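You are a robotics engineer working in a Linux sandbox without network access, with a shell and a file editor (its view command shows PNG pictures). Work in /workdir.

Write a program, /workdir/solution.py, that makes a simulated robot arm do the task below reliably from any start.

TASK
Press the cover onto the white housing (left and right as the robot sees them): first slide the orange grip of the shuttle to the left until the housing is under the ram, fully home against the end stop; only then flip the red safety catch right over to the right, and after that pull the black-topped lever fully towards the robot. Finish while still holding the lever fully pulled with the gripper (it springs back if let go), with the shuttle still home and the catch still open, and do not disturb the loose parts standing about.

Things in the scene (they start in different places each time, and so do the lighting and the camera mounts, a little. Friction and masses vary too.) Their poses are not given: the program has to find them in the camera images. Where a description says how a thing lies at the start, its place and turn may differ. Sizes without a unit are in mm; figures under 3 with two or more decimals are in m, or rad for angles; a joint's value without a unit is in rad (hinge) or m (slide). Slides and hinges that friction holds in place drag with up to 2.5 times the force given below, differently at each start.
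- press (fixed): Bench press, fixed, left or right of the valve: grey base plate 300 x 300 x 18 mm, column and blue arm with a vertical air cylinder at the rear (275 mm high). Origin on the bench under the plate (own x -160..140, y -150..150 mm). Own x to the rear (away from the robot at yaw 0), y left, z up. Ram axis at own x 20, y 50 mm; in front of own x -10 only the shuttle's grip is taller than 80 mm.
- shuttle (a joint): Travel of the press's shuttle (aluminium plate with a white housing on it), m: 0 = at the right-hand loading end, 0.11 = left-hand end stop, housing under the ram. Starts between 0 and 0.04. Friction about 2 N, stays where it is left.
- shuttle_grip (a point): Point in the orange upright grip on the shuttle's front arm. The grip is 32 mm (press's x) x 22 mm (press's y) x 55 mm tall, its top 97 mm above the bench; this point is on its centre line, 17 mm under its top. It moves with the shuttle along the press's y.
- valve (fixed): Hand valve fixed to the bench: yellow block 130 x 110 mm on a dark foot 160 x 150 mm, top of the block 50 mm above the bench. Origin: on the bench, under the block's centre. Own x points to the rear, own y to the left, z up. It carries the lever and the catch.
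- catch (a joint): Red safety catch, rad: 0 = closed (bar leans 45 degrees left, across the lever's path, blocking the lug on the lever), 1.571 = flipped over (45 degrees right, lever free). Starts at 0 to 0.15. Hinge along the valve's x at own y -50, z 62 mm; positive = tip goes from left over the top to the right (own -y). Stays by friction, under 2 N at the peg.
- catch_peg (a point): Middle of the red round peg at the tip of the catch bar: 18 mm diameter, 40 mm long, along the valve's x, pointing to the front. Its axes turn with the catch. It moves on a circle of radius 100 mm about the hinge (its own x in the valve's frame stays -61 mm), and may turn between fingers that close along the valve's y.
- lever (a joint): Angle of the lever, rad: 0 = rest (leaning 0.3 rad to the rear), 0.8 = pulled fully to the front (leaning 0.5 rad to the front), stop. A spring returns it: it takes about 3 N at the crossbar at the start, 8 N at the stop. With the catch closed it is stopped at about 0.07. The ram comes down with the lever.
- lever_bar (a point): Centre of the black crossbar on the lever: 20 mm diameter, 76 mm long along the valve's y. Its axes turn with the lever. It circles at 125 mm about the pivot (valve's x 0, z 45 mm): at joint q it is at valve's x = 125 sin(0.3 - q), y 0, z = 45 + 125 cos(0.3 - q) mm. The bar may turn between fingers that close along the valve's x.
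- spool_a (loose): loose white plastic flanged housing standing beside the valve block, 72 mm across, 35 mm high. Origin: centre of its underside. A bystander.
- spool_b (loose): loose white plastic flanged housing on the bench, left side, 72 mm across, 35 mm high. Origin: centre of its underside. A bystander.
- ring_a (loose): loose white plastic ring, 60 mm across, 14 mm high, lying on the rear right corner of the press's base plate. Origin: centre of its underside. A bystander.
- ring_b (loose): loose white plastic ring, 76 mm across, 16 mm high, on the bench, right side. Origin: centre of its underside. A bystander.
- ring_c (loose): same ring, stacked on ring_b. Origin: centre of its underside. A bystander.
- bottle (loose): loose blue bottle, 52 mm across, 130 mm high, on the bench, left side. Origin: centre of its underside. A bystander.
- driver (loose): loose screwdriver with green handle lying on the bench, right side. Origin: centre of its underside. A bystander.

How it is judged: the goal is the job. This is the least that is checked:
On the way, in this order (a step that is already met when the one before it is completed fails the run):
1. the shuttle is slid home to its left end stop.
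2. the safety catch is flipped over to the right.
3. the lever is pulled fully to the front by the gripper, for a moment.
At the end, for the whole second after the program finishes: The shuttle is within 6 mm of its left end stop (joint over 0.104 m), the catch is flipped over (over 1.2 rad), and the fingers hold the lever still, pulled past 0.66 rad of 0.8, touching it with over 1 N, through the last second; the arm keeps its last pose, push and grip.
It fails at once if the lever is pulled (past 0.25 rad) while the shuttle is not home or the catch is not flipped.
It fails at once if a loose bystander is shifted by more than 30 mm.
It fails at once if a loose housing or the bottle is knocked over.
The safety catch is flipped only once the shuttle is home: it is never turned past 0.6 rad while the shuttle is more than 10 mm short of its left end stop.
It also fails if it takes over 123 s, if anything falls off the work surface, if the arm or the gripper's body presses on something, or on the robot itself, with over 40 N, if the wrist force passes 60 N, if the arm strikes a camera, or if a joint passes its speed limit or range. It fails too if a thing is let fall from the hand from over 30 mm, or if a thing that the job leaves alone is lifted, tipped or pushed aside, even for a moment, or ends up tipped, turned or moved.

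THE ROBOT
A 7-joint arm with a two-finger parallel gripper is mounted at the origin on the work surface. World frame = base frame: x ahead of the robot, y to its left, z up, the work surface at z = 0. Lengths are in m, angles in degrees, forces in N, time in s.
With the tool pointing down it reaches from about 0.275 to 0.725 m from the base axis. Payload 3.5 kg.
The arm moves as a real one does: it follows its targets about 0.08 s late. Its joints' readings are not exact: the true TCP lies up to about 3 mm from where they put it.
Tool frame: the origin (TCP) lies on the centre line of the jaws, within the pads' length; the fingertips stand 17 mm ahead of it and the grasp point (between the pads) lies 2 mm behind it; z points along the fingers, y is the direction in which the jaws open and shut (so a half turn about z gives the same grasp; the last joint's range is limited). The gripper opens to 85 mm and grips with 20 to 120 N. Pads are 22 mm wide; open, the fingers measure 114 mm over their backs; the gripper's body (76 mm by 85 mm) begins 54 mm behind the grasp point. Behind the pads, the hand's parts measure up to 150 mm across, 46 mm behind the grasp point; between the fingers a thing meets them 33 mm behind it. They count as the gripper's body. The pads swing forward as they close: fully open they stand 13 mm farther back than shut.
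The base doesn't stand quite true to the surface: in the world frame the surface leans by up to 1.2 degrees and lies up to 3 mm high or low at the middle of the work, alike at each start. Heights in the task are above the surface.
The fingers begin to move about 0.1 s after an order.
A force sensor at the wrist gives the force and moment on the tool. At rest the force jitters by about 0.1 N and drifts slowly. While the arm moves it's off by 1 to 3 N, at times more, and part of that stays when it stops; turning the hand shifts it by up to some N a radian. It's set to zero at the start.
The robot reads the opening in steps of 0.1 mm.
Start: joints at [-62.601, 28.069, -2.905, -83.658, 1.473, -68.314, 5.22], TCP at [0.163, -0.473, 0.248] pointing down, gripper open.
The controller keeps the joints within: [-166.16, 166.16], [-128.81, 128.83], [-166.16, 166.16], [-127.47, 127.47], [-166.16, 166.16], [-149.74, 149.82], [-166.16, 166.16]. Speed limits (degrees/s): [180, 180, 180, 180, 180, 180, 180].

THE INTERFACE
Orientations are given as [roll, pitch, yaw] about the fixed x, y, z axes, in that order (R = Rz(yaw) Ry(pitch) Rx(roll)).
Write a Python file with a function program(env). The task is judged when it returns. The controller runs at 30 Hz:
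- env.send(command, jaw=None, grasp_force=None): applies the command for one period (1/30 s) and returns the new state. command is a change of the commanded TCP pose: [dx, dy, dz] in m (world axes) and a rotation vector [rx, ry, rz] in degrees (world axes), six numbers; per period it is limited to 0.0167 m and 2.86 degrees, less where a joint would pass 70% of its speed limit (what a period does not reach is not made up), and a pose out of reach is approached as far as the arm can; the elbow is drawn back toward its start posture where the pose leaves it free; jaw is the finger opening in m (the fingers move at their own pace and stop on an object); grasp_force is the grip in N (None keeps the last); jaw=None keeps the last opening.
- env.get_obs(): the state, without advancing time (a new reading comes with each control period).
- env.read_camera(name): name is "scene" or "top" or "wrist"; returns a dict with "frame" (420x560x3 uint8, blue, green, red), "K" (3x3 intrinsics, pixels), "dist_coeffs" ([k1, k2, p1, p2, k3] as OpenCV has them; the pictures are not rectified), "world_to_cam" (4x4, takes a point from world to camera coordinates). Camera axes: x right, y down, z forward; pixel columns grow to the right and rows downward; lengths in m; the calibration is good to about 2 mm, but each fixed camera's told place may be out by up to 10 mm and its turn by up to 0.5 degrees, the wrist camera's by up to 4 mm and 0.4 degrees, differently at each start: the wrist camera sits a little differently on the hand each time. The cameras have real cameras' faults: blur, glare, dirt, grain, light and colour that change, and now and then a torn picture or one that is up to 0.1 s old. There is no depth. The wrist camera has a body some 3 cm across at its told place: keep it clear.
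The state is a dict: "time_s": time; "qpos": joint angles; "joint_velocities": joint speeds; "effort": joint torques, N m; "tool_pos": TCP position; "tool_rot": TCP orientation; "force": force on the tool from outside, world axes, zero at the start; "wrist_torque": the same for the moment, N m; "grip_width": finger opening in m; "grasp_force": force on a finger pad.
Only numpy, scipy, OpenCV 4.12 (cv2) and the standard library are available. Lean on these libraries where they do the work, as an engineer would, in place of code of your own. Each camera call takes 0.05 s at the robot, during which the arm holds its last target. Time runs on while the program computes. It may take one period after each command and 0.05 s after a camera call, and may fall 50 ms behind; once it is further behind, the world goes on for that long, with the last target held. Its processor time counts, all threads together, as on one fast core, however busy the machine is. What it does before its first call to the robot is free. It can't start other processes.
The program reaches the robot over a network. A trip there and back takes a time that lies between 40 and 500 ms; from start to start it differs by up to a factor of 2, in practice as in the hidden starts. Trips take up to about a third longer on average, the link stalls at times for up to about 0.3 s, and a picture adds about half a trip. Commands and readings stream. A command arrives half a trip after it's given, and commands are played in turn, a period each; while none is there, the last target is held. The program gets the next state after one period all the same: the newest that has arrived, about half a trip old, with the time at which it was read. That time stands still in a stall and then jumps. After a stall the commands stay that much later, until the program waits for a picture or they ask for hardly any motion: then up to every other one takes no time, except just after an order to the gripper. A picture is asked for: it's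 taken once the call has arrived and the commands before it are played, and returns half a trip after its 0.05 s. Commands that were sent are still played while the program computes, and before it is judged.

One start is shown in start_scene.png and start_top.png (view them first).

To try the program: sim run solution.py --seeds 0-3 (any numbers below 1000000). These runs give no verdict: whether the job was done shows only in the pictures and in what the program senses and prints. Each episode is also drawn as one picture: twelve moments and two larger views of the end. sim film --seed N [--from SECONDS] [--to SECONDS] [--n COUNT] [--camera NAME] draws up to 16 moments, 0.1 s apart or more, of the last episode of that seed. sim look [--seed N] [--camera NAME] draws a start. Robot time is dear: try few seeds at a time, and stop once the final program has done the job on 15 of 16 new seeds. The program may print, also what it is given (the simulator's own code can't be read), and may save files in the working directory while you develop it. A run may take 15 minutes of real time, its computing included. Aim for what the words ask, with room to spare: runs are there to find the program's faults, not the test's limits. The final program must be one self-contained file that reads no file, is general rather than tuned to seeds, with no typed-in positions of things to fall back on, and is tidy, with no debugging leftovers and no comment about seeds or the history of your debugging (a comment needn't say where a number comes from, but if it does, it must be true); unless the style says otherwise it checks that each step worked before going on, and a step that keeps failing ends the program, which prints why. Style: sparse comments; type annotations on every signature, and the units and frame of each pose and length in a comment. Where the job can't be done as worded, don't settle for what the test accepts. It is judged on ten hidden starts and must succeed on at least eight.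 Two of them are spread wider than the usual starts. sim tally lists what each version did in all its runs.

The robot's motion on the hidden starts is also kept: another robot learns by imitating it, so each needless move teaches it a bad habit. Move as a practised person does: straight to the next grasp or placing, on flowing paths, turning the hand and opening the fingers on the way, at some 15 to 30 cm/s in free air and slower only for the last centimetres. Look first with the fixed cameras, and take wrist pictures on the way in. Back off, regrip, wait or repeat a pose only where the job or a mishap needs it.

View /workdir/start_scene.png

View /workdir/start_top.png

```bash
cd /workdir; ls -la; sim --help; sim run --help; sim look --help; sim film --help; nproc; python3 -c "import scipy, cv2, numpy; print(scipy.__version__, cv2.__version__, numpy.__version__)"
```

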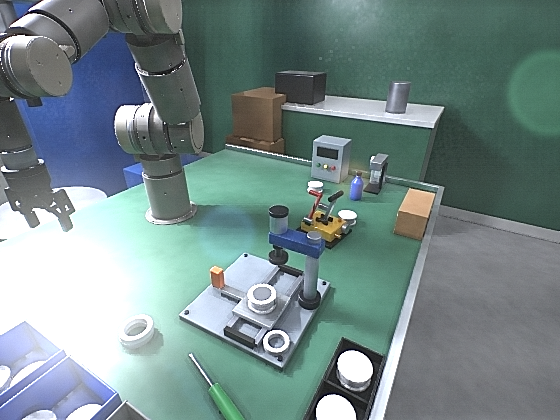

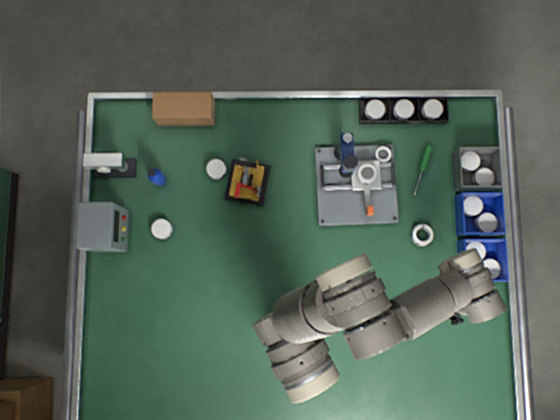

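```text
total 628
drwxr-xr-x  3 agent agent   4096 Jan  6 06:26 .
drwxr-xr-x 23 root  root    4096 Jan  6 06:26 ..
drwxr-xr-x  2 agent agent   4096 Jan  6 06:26 pics
-rw-r--r--  1 agent agent 358870 Jan  1  1970 start_scene.png
-rw-r--r--  1 agent agent 267946 Jan  1  1970 start_top.png
usage: sim [-h] {run,look,film,tally} ...

positional arguments:
  {run,look,film,tally}

options:
  -h, --help            show this help message and exit
usage: sim run [-h] [--seeds SEEDS] [--film] program

positional arguments:
  program

options:
  -h, --help     show this help message and exit
  --seeds SEEDS
  --film
usage: sim look [-h] [--seed SEED] [--camera CAMERA]

options:
  -h, --help       show this help message and exit
  --seed SEED
  --camera CAMERA
usage: sim film [-h] [--seed SEED] [--from START] [--to STOP] [--n N]
                [--camera CAMERA]

options:
  -h, --help       show this help message and exit
  --seed SEED
  --from START
  --to STOP
  --n N
  --camera CAMERA
4
1.16.1 4.12.0 2.3.5
```

```bash
cd /workdir; for s in 1 2 3; do sim look --seed $s; done; sim look --seed 1 --camera wrist; ls -la pics; sim tally; python3 -c "import matplotlib; print('mpl')"; pip list 2>/dev/null
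```

```text
picture: /workdir/pics/look_1.png
picture: /workdir/pics/look_2.png
picture: /workdir/pics/look_3.png
picture: /workdir/pics/look_4.png
total 1272
drwxr-xr-x 2 agent agent   4096 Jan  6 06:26 .
drwxr-xr-x 3 agent agent   4096 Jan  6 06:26 ..
-rw-r--r-- 1 agent agent 342192 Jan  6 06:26 look_1.png
-rw-r--r-- 1 agent agent 331025 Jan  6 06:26 look_2.png
-rw-r--r-- 1 agent agent 303188 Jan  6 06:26 look_3.png
-rw-r--r-- 1 agent agent 307500 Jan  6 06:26 look_4.png
no runs yet
Traceback (most recent call last):
  File "<string>", line 1, in <module>
    import matplotlib; print('mpl')
    ^^^^^^^^^^^^^^^^^
ModuleNotFoundError: No module named 'matplotlib'
```

```bash
cd /workdir; python3 -c "
import cv2,numpy as np
ims=[cv2.imread(f'pics/look_{i}.png') for i in (1,2,3,4)]
print([i.shape for i in ims])
cv2.imwrite('m.png',np.vstack([np.hstack(ims[:2]),np.hstack(ims[2:])]))
a=cv2.imread('start_scene.png')[170:380,170:380];b=cv2.imread('start_top.png')[90:300,200:410]
cv2.imwrite('z.png',cv2.resize(np.hstack([a,b]),None,fx=4,fy=4,interpolation=cv2.INTER_CUBIC))
"
```

View /workdir/m.png

View /workdir/z.png

```text
[(420, 560, 3), (420, 560, 3), (420, 560, 3), (420, 560, 3)]
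```

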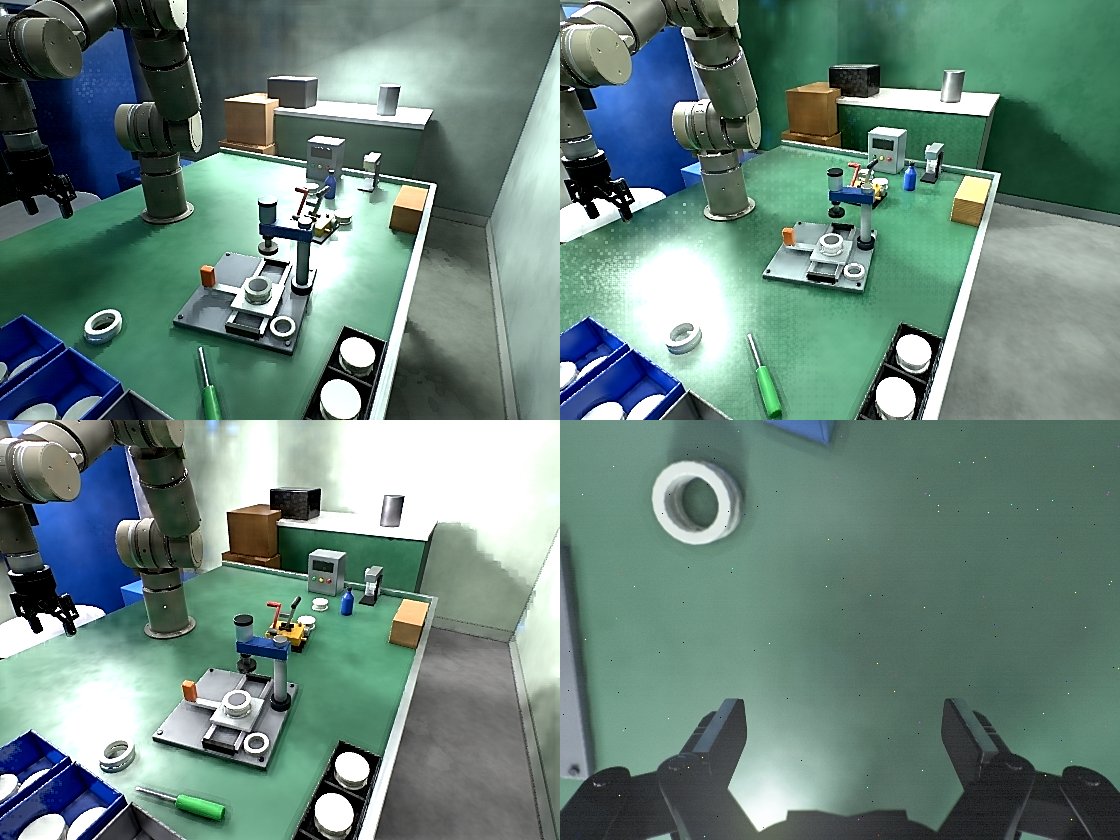

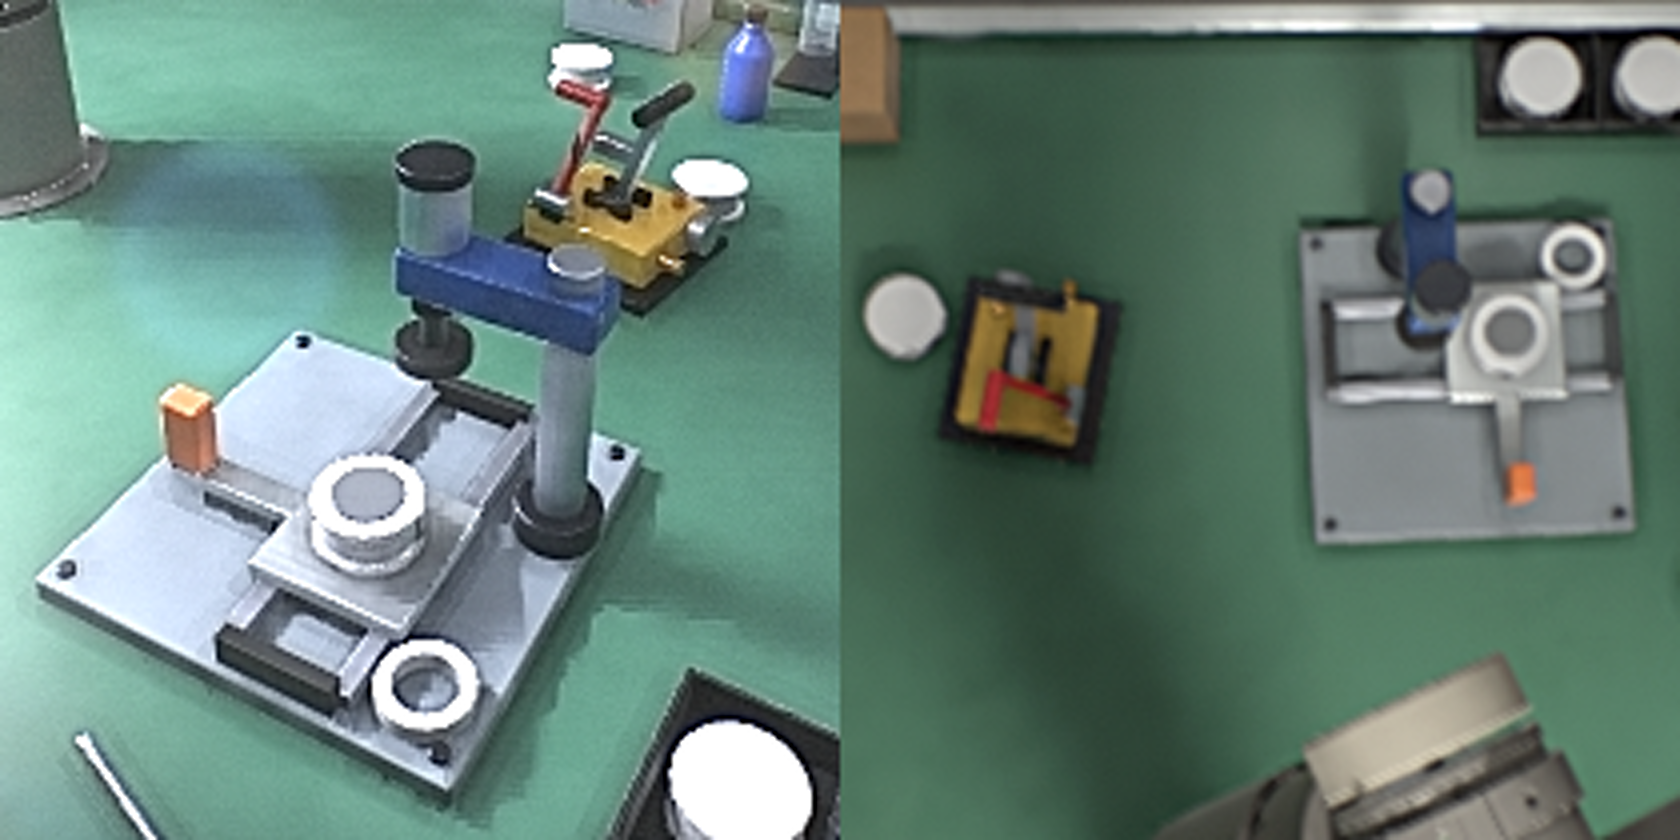

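```bash
cd /workdir; for s in $(seq 0 19); do f=$(sim look --seed $s --camera top | awk '{print $2}'); cp $f pics/top_$s.png; done; python3 -c "
import cv2,numpy as np
ims=[cv2.imread(f'pics/top_{i}.png')[70:330,90:500] for i in range(20)]
cv2.imwrite('m.png',np.vstack([np.hstack(ims[i*4:i*4+4]) for i in range(5)]))
"
```

View /workdir/m.png

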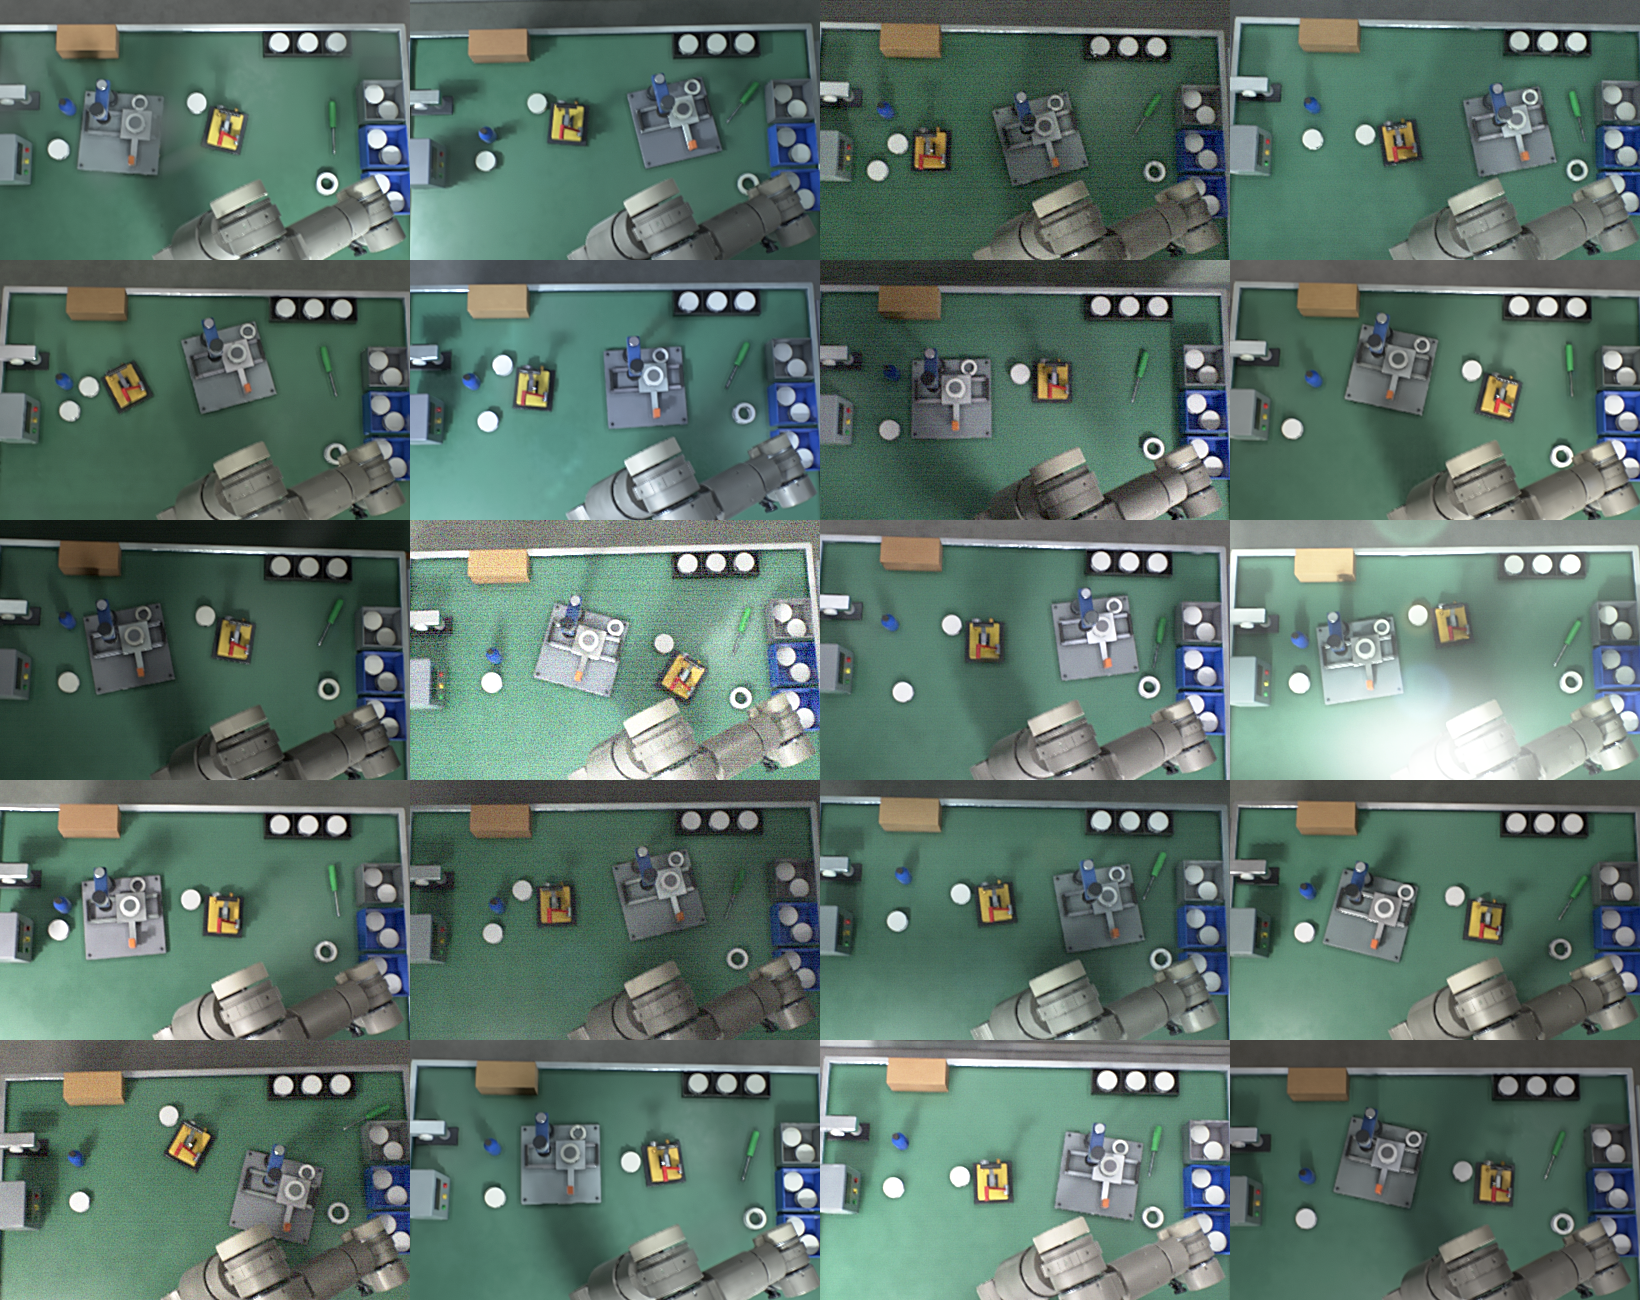

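```bash
cd /workdir; mkdir -p dev data; cat > dev/cap.py <<'E'
import pickle, time, numpy as np, os
def program(env):
    o=env.get_obs(); print({k:np.round(v,3).tolist() for k,v in o.items()})
    out={'obs':o,'f':[]}
    for n in ('top','scene','wrist','top','scene'):
        c=env.read_camera(n); out['f'].append((n,c)); print(n, env.get_obs()['time_s'])
    for n,c in out['f'][:3]:
        print(n, np.round(c['K'],1).tolist(), np.round(c['dist_coeffs'],3)); print(np.round(np.linalg.inv(c['world_to_cam']),3))
    i=len(os.listdir('/workdir/data'))
    pickle.dump(out,open(f'/workdir/data/cap_{i}.pkl','wb'))
E
sim run dev/cap.py --seeds 0; ls data
```

```text
seed 0: ran (2.88 s)
  peaks (forces smoothed over 0.04 s; joint_speed as a share of its limit): {'wrist_N': 0.06, 'joint_speed': 0.0}
  printed:
    {'time_s': 0.0, 'qpos': [-62.593, 28.072, -2.803, -84.034, 1.531, -68.315, 5.22], 'joint_velocities': [-0.04, -0.073, -0.045, -0.013, 0.081, 0.24, 0.037], 'effort': [-1.014, -74.009, -7.455, 23.149, -2.012, -0.045, 0.044], 'tool_pos': [0.163, -0.469, 0.246], 'tool_rot': [-179.936, 0.394, -70.862], 'force': [0.0, 0.0, 0.0], 'wrist_torque': [-0.003, -0.002, -0.005], 'grasp_force': 0.0, 'grip_width': 0.085}
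    top 0.2333
    scene 0.55
    wrist 0.8667
    top 1.1833
    scene 1.5
    top [[530.0, 0.0, 280.2], [0.0, 529.5, 204.7], [0.0, 0.0, 1.0]] [0. 0. 0. 0. 0.]
    [[-0.01  -0.987  0.161  0.207]
     [-1.     0.013  0.014  0.006]
     [-0.016 -0.161 -0.987  1.99 ]
     [ 0.     0.     0.     1.   ]]
    scene [[305.1, 0.0, 279.8], [0.0, 305.1, 209.8], [0.0, 0.0, 1.0]] [0. 0. 0. 0. 0.]
    [[ 0.876  0.237 -0.419  0.937]
     [ 0.482 -0.419  0.77  -0.757]
     [ 0.007 -0.877 -0.481  0.622]
     [ 0.     0.     0.     1.   ]]
    wrist [[343.5, 0.0, 280.2], [0.0, 343.0, 208.4], [0.0, 0.0, 1.0]] [-0.052  0.059  0.001  0.001 -0.02 ]
    [[-0.945 -0.31  -0.105  0.194]
     [-0.328  0.894  0.306 -0.547]
     [-0.001  0.324 -0.946  0.371]
     [ 0.     0.     0.     1.   ]]
1 run
cap_0.pkl
```

```bash
cd /workdir; cat > dev/coarse.py <<'E'
import cv2, numpy as np
CELL=0.004
def project(cam, pts):
    T=cam['world_to_cam']
    return cv2.projectPoints(np.asarray(pts,float).reshape(-1,3), cv2.Rodrigues(T[:3,:3])[0], T[:3,3], cam['K'], np.asarray(cam['dist_coeffs'],float))[0].reshape(-1,2)
X0,X1,Y0,Y1=0.0,1.0,-0.8,0.8
def plan(cam, img, z):
    nx,ny=int((X1-X0)/CELL),int((Y1-Y0)/CELL)
    cells=np.float32([[0,0],[ny,0],[ny,nx],[0,nx]])
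    w=np.c_[X0+cells[:,1]*CELL,Y0+cells[:,0]*CELL,np.full(4,z)]
    H=cv2.getPerspectiveTransform(cells,project(cam,w).astype(np.float32))
    return cv2.warpPerspective(img,H,(ny,nx),flags=cv2.INTER_LINEAR|cv2.WARP_INVERSE_MAP,borderMode=cv2.BORDER_REPLICATE)
# (Lab weights, z, rects inside, margin)
PRESS=[((0,1,0),0.018,[(-.16,.14,-.15,.15)],0.03,2),
       ((0,0,-1),0.21,[(0.04,.13,.028,.072)],0.025,1),
       ((0,.7,.7),0.09,[(-.136,-.104,-.065,-.015)],0.03,1)]
VALVE=[((0,0,1),0.05,[(-.065,.065,-.055,.055)],0.025,1),
       ((-1,0,0),0.012,[(-.08,.08,-.075,-.058),(-.08,.08,.058,.075),(-.08,-.066,-.075,.075),(.066,.08,-.075,.075)],0.018,1),
       ((0,1,0),0.12,[(-.081,-.031,.008,.026),(-.043,-.029,-.035,.02)],0.018,1)]
def locate(cam, layers):
    lab=cv2.cvtColor(cv2.GaussianBlur(cam['frame'],(0,0),0.8),cv2.COLOR_BGR2Lab).astype(np.float32)
    maps=[plan(cam,lab@np.float32(w),z) for w,z,*_ in layers]
    best=[]
    for yaw in np.radians(np.arange(-60,61,4)):
        c,s=np.cos(yaw),np.sin(yaw); tot=0
        for m,(w,z,rects,mar,wt) in zip(maps,layers):
            n=int((max(np.hypot(max(abs(r[0]),abs(r[1])),max(abs(r[2]),abs(r[3]))) for r in rects)+mar)/CELL)
            gx,gy=np.mgrid[-n:n+1,-n:n+1]*CELL
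            u,v=c*gx+s*gy,-s*gx+c*gy
            d=np.min([np.maximum(np.maximum(r[0]-u,u-r[1]),np.maximum(r[2]-v,v-r[3])) for r in rects],0)
            ins=((d<0)&(d>-mar)).astype(np.float32); out=((d>=0)&(d<mar)).astype(np.float32)
            k=ins/ins.sum()-out/out.sum()
            r=cv2.filter2D(m,-1,k)
            tot=tot+wt*np.tanh(r/20)
        i=np.unravel_index(np.argmax(tot),tot.shape)
        t2=tot.copy(); t2[max(0,i[0]-20):i[0]+20,max(0,i[1]-20):i[1]+20]=-9
        best.append((tot[i],X0+i[0]*CELL,Y0+i[1]*CELL,yaw,t2.max()))
    return max(best)
if __name__=='__main__':
    import pickle,time
    cam=pickle.load(open('data/cap_0.pkl','rb'))['f'][0][1]
    ims=[]
    for s in range(20):
        cam['frame']=cv2.imread(f'pics/top_{s}.png'); im=cam['frame'].copy(); t=time.time()
        for L in (PRESS,VALVE):
            sc,x,y,a,s2=locate(cam,L); print(s,np.round([sc,s2,x,y,np.degrees(a)],3),end=' ')
            R=np.array([[np.cos(a),-np.sin(a)],[np.sin(a),np.cos(a)]])
            for w,z,rects,*_ in L:
                for r in rects[:1]:
                    p=np.array([[r[0],r[2]],[r[1],r[2]],[r[1],r[3]],[r[0],r[3]]])@R.T+[x,y]
                    cv2.polylines(im,[project(cam,np.c_[p,np.full(4,z)]).round().astype(int)],True,(255,0,255))
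        print(time.time()-t)
        ims.append(im[70:330,90:500])
    cv2.imwrite('m.png',np.vstack([np.hstack(ims[i*4:i*4+4]) for i in range(5)]))
E
python3 dev/coarse.py
```

View /workdir/m.png

```text
0 [ 2.048  1.57   0.552  0.292 -4.   ] 0 [ 2.823  1.145  0.544 -0.096 -8.   ] 5.043610572814941
1 [ 2.653  1.502  0.588 -0.24  12.   ] 1 [2.75  1.206 0.576 0.156 0.   ] 4.747235298156738
2 [ 2.011  1.883  0.528 -0.076 12.   ] 2 [2.648 1.336 0.472 0.336 0.   ] 4.734862327575684
3 [ 2.483  1.416  0.552 -0.296  8.   ] 3 [2.703 1.067 0.5   0.112 8.   ] 4.786618232727051
4 [ 2.287  1.347  0.648 -0.108 12.   ] 4 [ 2.659  1.049  0.564  0.276 32.   ] 4.769280195236206
5 [ 2.803  1.52   0.568 -0.132  0.   ] 5 [ 2.772  1.16   0.556  0.288 -4.   ] 4.765639066696167
6 [ 2.294  1.352  0.532  0.26  -4.   ] 6 [ 2.739  1.136  0.576 -0.124  0.   ] 4.728178262710571
7 [  2.276   1.577   0.644   0.14  -16.   ] 7 [  2.803   1.106   0.516  -0.264 -12.   ] 4.765733957290649
8 [2.002 1.234 0.572 0.268 8.   ] 8 [ 2.66   1.209  0.58  -0.136 -8.   ] 4.743486642837524
9 [  2.684   1.198   0.564   0.104 -20.   ] 9 [  2.791   1.117   0.44   -0.268 -32.   ] 4.7168097496032715
10 [ 2.675  1.515  0.604 -0.284  4.   ] 10 [2.69  1.544 0.58  0.132 0.   ] 5.442137718200684
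11 [1.868 1.417 0.528 0.264 8.   ] 11 [ 2.261  1.017  0.644 -0.088  8.   ] 4.7810492515563965
12 [2.877 1.528 0.536 0.284 4.   ] 12 [ 2.808  1.371  0.524 -0.088 -4.   ] 4.8763747215271
13 [ 2.076  1.223  0.616 -0.184 12.   ] 13 [2.626 0.964 0.564 0.204 4.   ] 4.8248419761657715
14 [ 2.116  1.274  0.564 -0.296  8.   ] 14 [2.736 1.176 0.568 0.092 8.   ] 4.80284857749939
15 [  2.566   1.239   0.544   0.216 -16.   ] 15 [ 2.763  1.249  0.5   -0.208 -8.   ] 4.867597341537476
16 [  2.343   1.399   0.452  -0.292 -12.   ] 16 [  2.792   1.1     0.644   0.036 -28.   ] 4.809638977050781
17 [2.094 1.569 0.584 0.184 0.   ] 17 [ 2.857  1.201  0.568 -0.204  8.   ] 4.756163597106934
18 [  2.694   1.347   0.536  -0.3   -12.   ] 18 [2.869 1.307 0.5   0.1   0.   ] 4.7368104457855225
19 [  2.168   0.975   0.592   0.184 -16.   ] 19 [ 2.577  1.261  0.488 -0.244 -4.   ] 4.767674684524536
```

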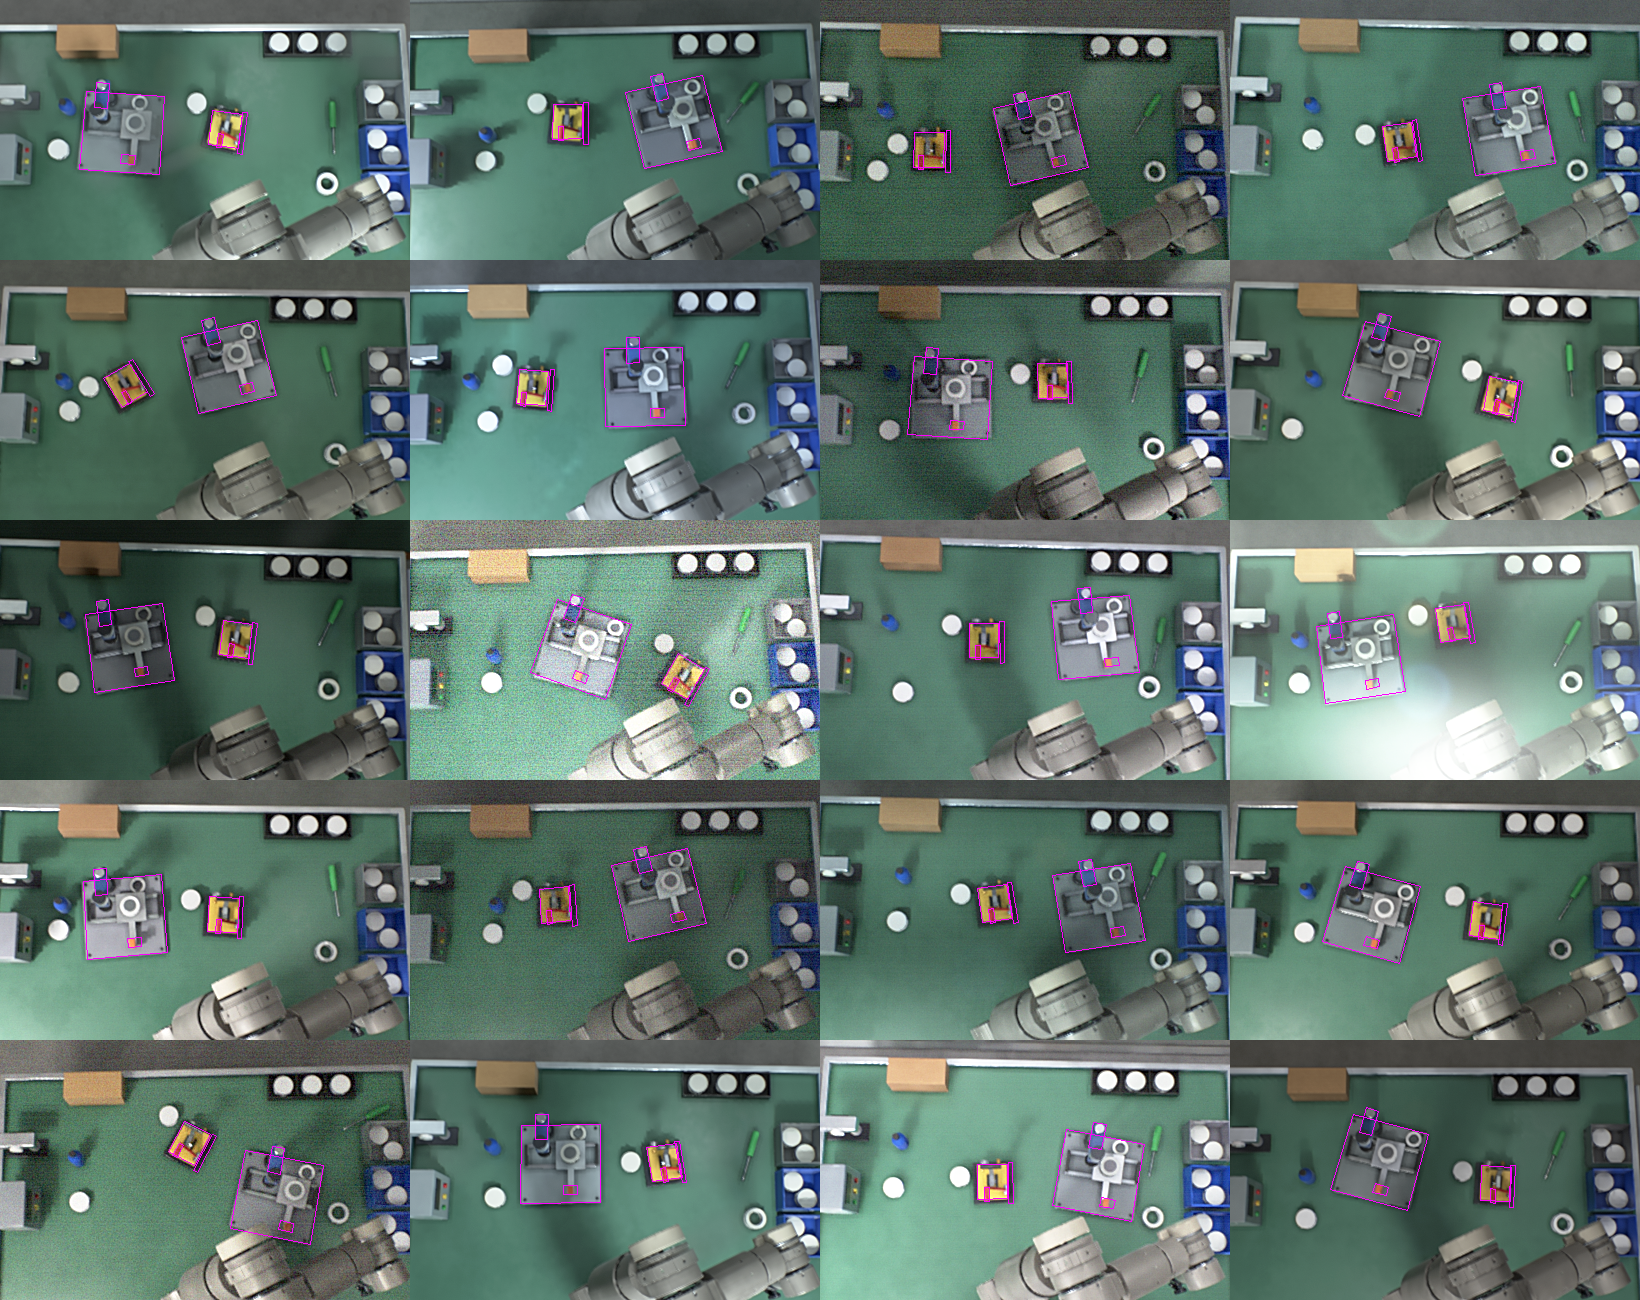

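```bash
cd /workdir; { sed '/^if __name__/,$d' dev/coarse.py; cat <<'E'
import pickle, os
from scipy.spatial.transform import Rotation as Rot
def program(env):
    o=env.get_obs()
    out={'f':[],'log':[]}
    top=env.read_camera('top'); out['top']=top; out['scene']=env.read_camera('scene'); out['w0']=env.read_camera('wrist'); out['o0']=o
    P=locate(top,PRESS)[1:4]; V=locate(top,VALVE)[1:4]; out['P']=P; out['V']=V
    print(P,V)
    st={'p':np.array(o['tool_pos'],float),'R':Rot.from_euler('xyz',o['tool_rot'],degrees=True)}
    def go(F,p,yaw,jaw,tilt=0):
        c,s=np.cos(F[2]),np.sin(F[2])
        q=np.array([F[0]+c*p[0]-s*p[1],F[1]+s*p[0]+c*p[1],p[2]])
        R=Rot.from_euler('xyz',[180,tilt,np.degrees(F[2])+yaw],degrees=True)
        d=q-st['p']; r=(R*st['R'].inv()).as_rotvec(degrees=True)
        n=int(30*max(np.linalg.norm(d)/0.2,np.linalg.norm(r)/50,0.5))
        u=np.linspace(0,1,n+1); u=u*u*(3-2*u)
        for i,du in enumerate(np.diff(u)):
            ob=env.send(np.r_[d*du,r*du],jaw=jaw); out['log'].append((st['p']+d*u[i+1],ob))
        st['p'],st['R']=q,R
        c=env.read_camera('wrist'); ob=env.get_obs(); c2=env.read_camera('wrist'); ob2=env.get_obs()
        out['f'].append((c,ob,c2,ob2))
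        print(round(ob['time_s'],2),np.round(1000*(np.array(ob['tool_pos'])-q),1),np.round(1000*(np.array(ob2['tool_pos'])-q),1),np.round(ob2['tool_rot'],1),np.round(ob2['qpos']),np.round(ob2['force'],1))
    go(P,(-.12,-.09,.20),-90,0.07)
    go(P,(-.12,-.05,.15),-90,0.07)
    go(P,(-.18,0,.25),-30,0.05)
    go(V,(-.1,.02,.26),0,0.05)
    go(V,(-.061,.02,.22),0,0.05)
    go(V,(0.037,0,.23),-90,0.05)
    go(V,(0.0,-.08,.23),-90,0.085)
    i=len(os.listdir('/workdir/data'))
    pickle.dump(out,open(f'/workdir/data/sur_{i}.pkl','wb'))
E
} > dev/survey.py; sim run dev/survey.py --seeds 0-2; ls data
```

```text
seed 0: ran (19.78 s, 3.08 s of it while the program computed)
  peaks (forces smoothed over 0.04 s; joint_speed as a share of its limit): {'wrist_N': 2.11, 'joint_speed': 0.39}
  printed:
    (np.float64(0.552), np.float64(0.29200000000000004), np.float64(-0.06981317007977318)) (np.float64(0.544), np.float64(-0.09600000000000009), np.float64(-0.13962634015954636))
    7.85 [ 0.3 -3.7  2.3] [ 0.  -3.4  2.2] [179.9  -0.4 -94.1] [ 30.  25.   4. -96.  -2. -59. 129.] [ 0.6 -0.1 -0.1]
    8.99 [-0.5 -3.1  1. ] [ 0.1 -2.8  2.4] [180.   -0.4 -94. ] [ 34.  32.   3. -95.  -3. -53. 133.] [ 0.2 -0.1  0.1]
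    10.82 [ 1.  -3.5  3.6] [ 0.3 -3.4  2.4] [180.   -0.4 -34.1] [ 38.  21.  11. -93.  -5. -67.  84.] [-1.3 -0.3 -0.4]
    13.32 [ 0.1 -2.6  2.3] [ 0.1 -2.6  2.3] [179.9  -0.4  -8. ] [  1.  21.  -3. -92.   1. -67.   6.] [-2.  -0.3 -0.2]
    14.45 [-0.3 -3.1  0.8] [ 0.2 -3.4  2.4] [179.9  -0.4  -8.1] [ -0.  28.  -2. -89.   1. -63.   6.] [-1.6 -0.4 -0.3]
    16.89 [ 0.3 -2.1  1. ] [ 0.1 -2.9  1.7] [179.9  -0.4 -98. ] [ -0.  43.  -9. -62.   6. -76.  90.] [ 0.5 -0.2 -0.3]
    18.02 [-0.8 -5.1  3.4] [ 0.2 -2.8  2.7] [180.   -0.4 -98. ] [ -8.  39.  -9. -69.   5. -72.  82.] [ 0.3 -0.7 -0.1]
seed 1: ran (20.19 s, 3.11 s of it while the program computed)
  peaks (forces smoothed over 0.04 s; joint_speed as a share of its limit): {'wrist_N': 2.05, 'joint_speed': 0.4}
  printed:
    (np.float64(0.5760000000000001), np.float64(-0.22000000000000008), np.float64(0.20943951023931956)) (np.float64(0.5680000000000001), np.float64(0.18399999999999994), np.float64(0.0))
    6.4 [-0.4 -3.   2.1] [ 0.1 -2.9  2.4] [179.9  -0.4 -78.1] [-31.  39.   3. -72.  -2. -69.  50.] [ 0.2  0.6 -0.2]
    7.77 [-0.2 -3.5  2.5] [-0.  -3.2  2.3] [179.9  -0.4 -78.1] [-27.  40.   1. -81.  -1. -59.  52.] [0.2 0.4 0.2]
    9.83 [ 0.7 -4.1  3.7] [ 0.  -3.5  2.4] [179.9  -0.4 -18.1] [-31.  22.   7. -92.  -3. -66.  -6.] [0.9 0.8 0.1]
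    12.99 [ 0.3 -3.8  2.2] [-0.  -3.3  2.1] [ 1.799e+02 -4.000e-01 -1.000e-01] [ 22.  24.  12. -87.  -5. -70.  34.] [0.5 1.2 0.2]
    14.36 [-0.2 -3.1  1.1] [ 0.3 -3.1  2.4] [ 1.8e+02 -4.0e-01 -1.0e-01] [ 21.  31.  11. -82.  -6. -67.  32.] [ 0.4  1.4 -0.1]
    16.98 [-0.2 -2.3  1.3] [-0.2 -3.   1.4] [179.9  -0.4 -90.1] [ 22.  47.   1. -53.  -1. -81. 112.] [-0.4  0.1 -0.4]
    18.34 [ 0.4 -3.   3.9] [ 0.5 -2.7  2.5] [180.   -0.4 -90. ] [ 17.  39.  -3. -67.   2. -74. 105.] [-0.   0.1  0.1]
seed 2: ran (22.72 s, 2.89 s of it while the program computed)
  peaks (forces smoothed over 0.04 s; joint_speed as a share of its limit): {'wrist_N': 42.18, 'joint_speed': 0.42}
  printed:
    (np.float64(0.528), np.float64(0.4159999999999999), np.float64(0.13962634015954636)) (np.float64(0.47200000000000003), np.float64(0.3400000000000001), np.float64(0.0))
    9.04 [ 0.1 -3.5  2.3] [ 0.2 -3.2  2.4] [180.   -0.4 -82.1] [ 36.  30.   9. -88.  -6. -63. 129.] [-0.3 -0.6  0. ]
    10.66 [-1.3 -3.1  0.7] [-1.  -3.2  1.8] [179.8  -0.4 -82. ] [ 41.  36.   8. -87.  -6. -58. 133.] [-5.9 -1.4 -4.5]
    12.98 [ 1.8 -3.3  4.1] [ 0.5 -3.3  2.5] [180.   -0.4 -22.1] [ 44.  25.  16. -86.  -8. -70.  83.] [-0.3 -0.1  0.2]
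    14.6 [-1.  -2.5  0.9] [-0.1 -3.   2.2] [179.9  -0.4  -0. ] [ 40.  24.  16. -87.  -7. -70.  56.] [-0.5  0.6 -0. ]
    16.21 [ 0.5 -4.   1.3] [ 0.4 -3.2  2.4] [ 1.799e+02 -4.000e-01 -1.000e-01] [ 39.  30.  13. -84.  -7. -67.  53.] [ 0.1  0.1 -0.2]
    19.09 [-0.6 -2.4  1.5] [-0.1 -3.2  1.6] [179.9  -0.4 -90.1] [ 39.  44.  -0. -59.   0. -78. 129.] [-0.2 -0.1 -0.3]
    20.7 [ 0.6 -3.   3.8] [ 0.3 -2.9  2.4] [179.9  -0.4 -90.1] [ 38.  35.  -5. -76.   3. -70. 123.] [-0.3 -0.1 -0.1]
seed 0 drawn, picture: /workdir/pics/film_4_0.png
seed 1 drawn, picture: /workdir/pics/film_4_1.png
seed 2 drawn, picture: /workdir/pics/film_4_2.png
3 run
cap_0.pkl
sur_1.pkl
sur_2.pkl
sur_3.pkl
```

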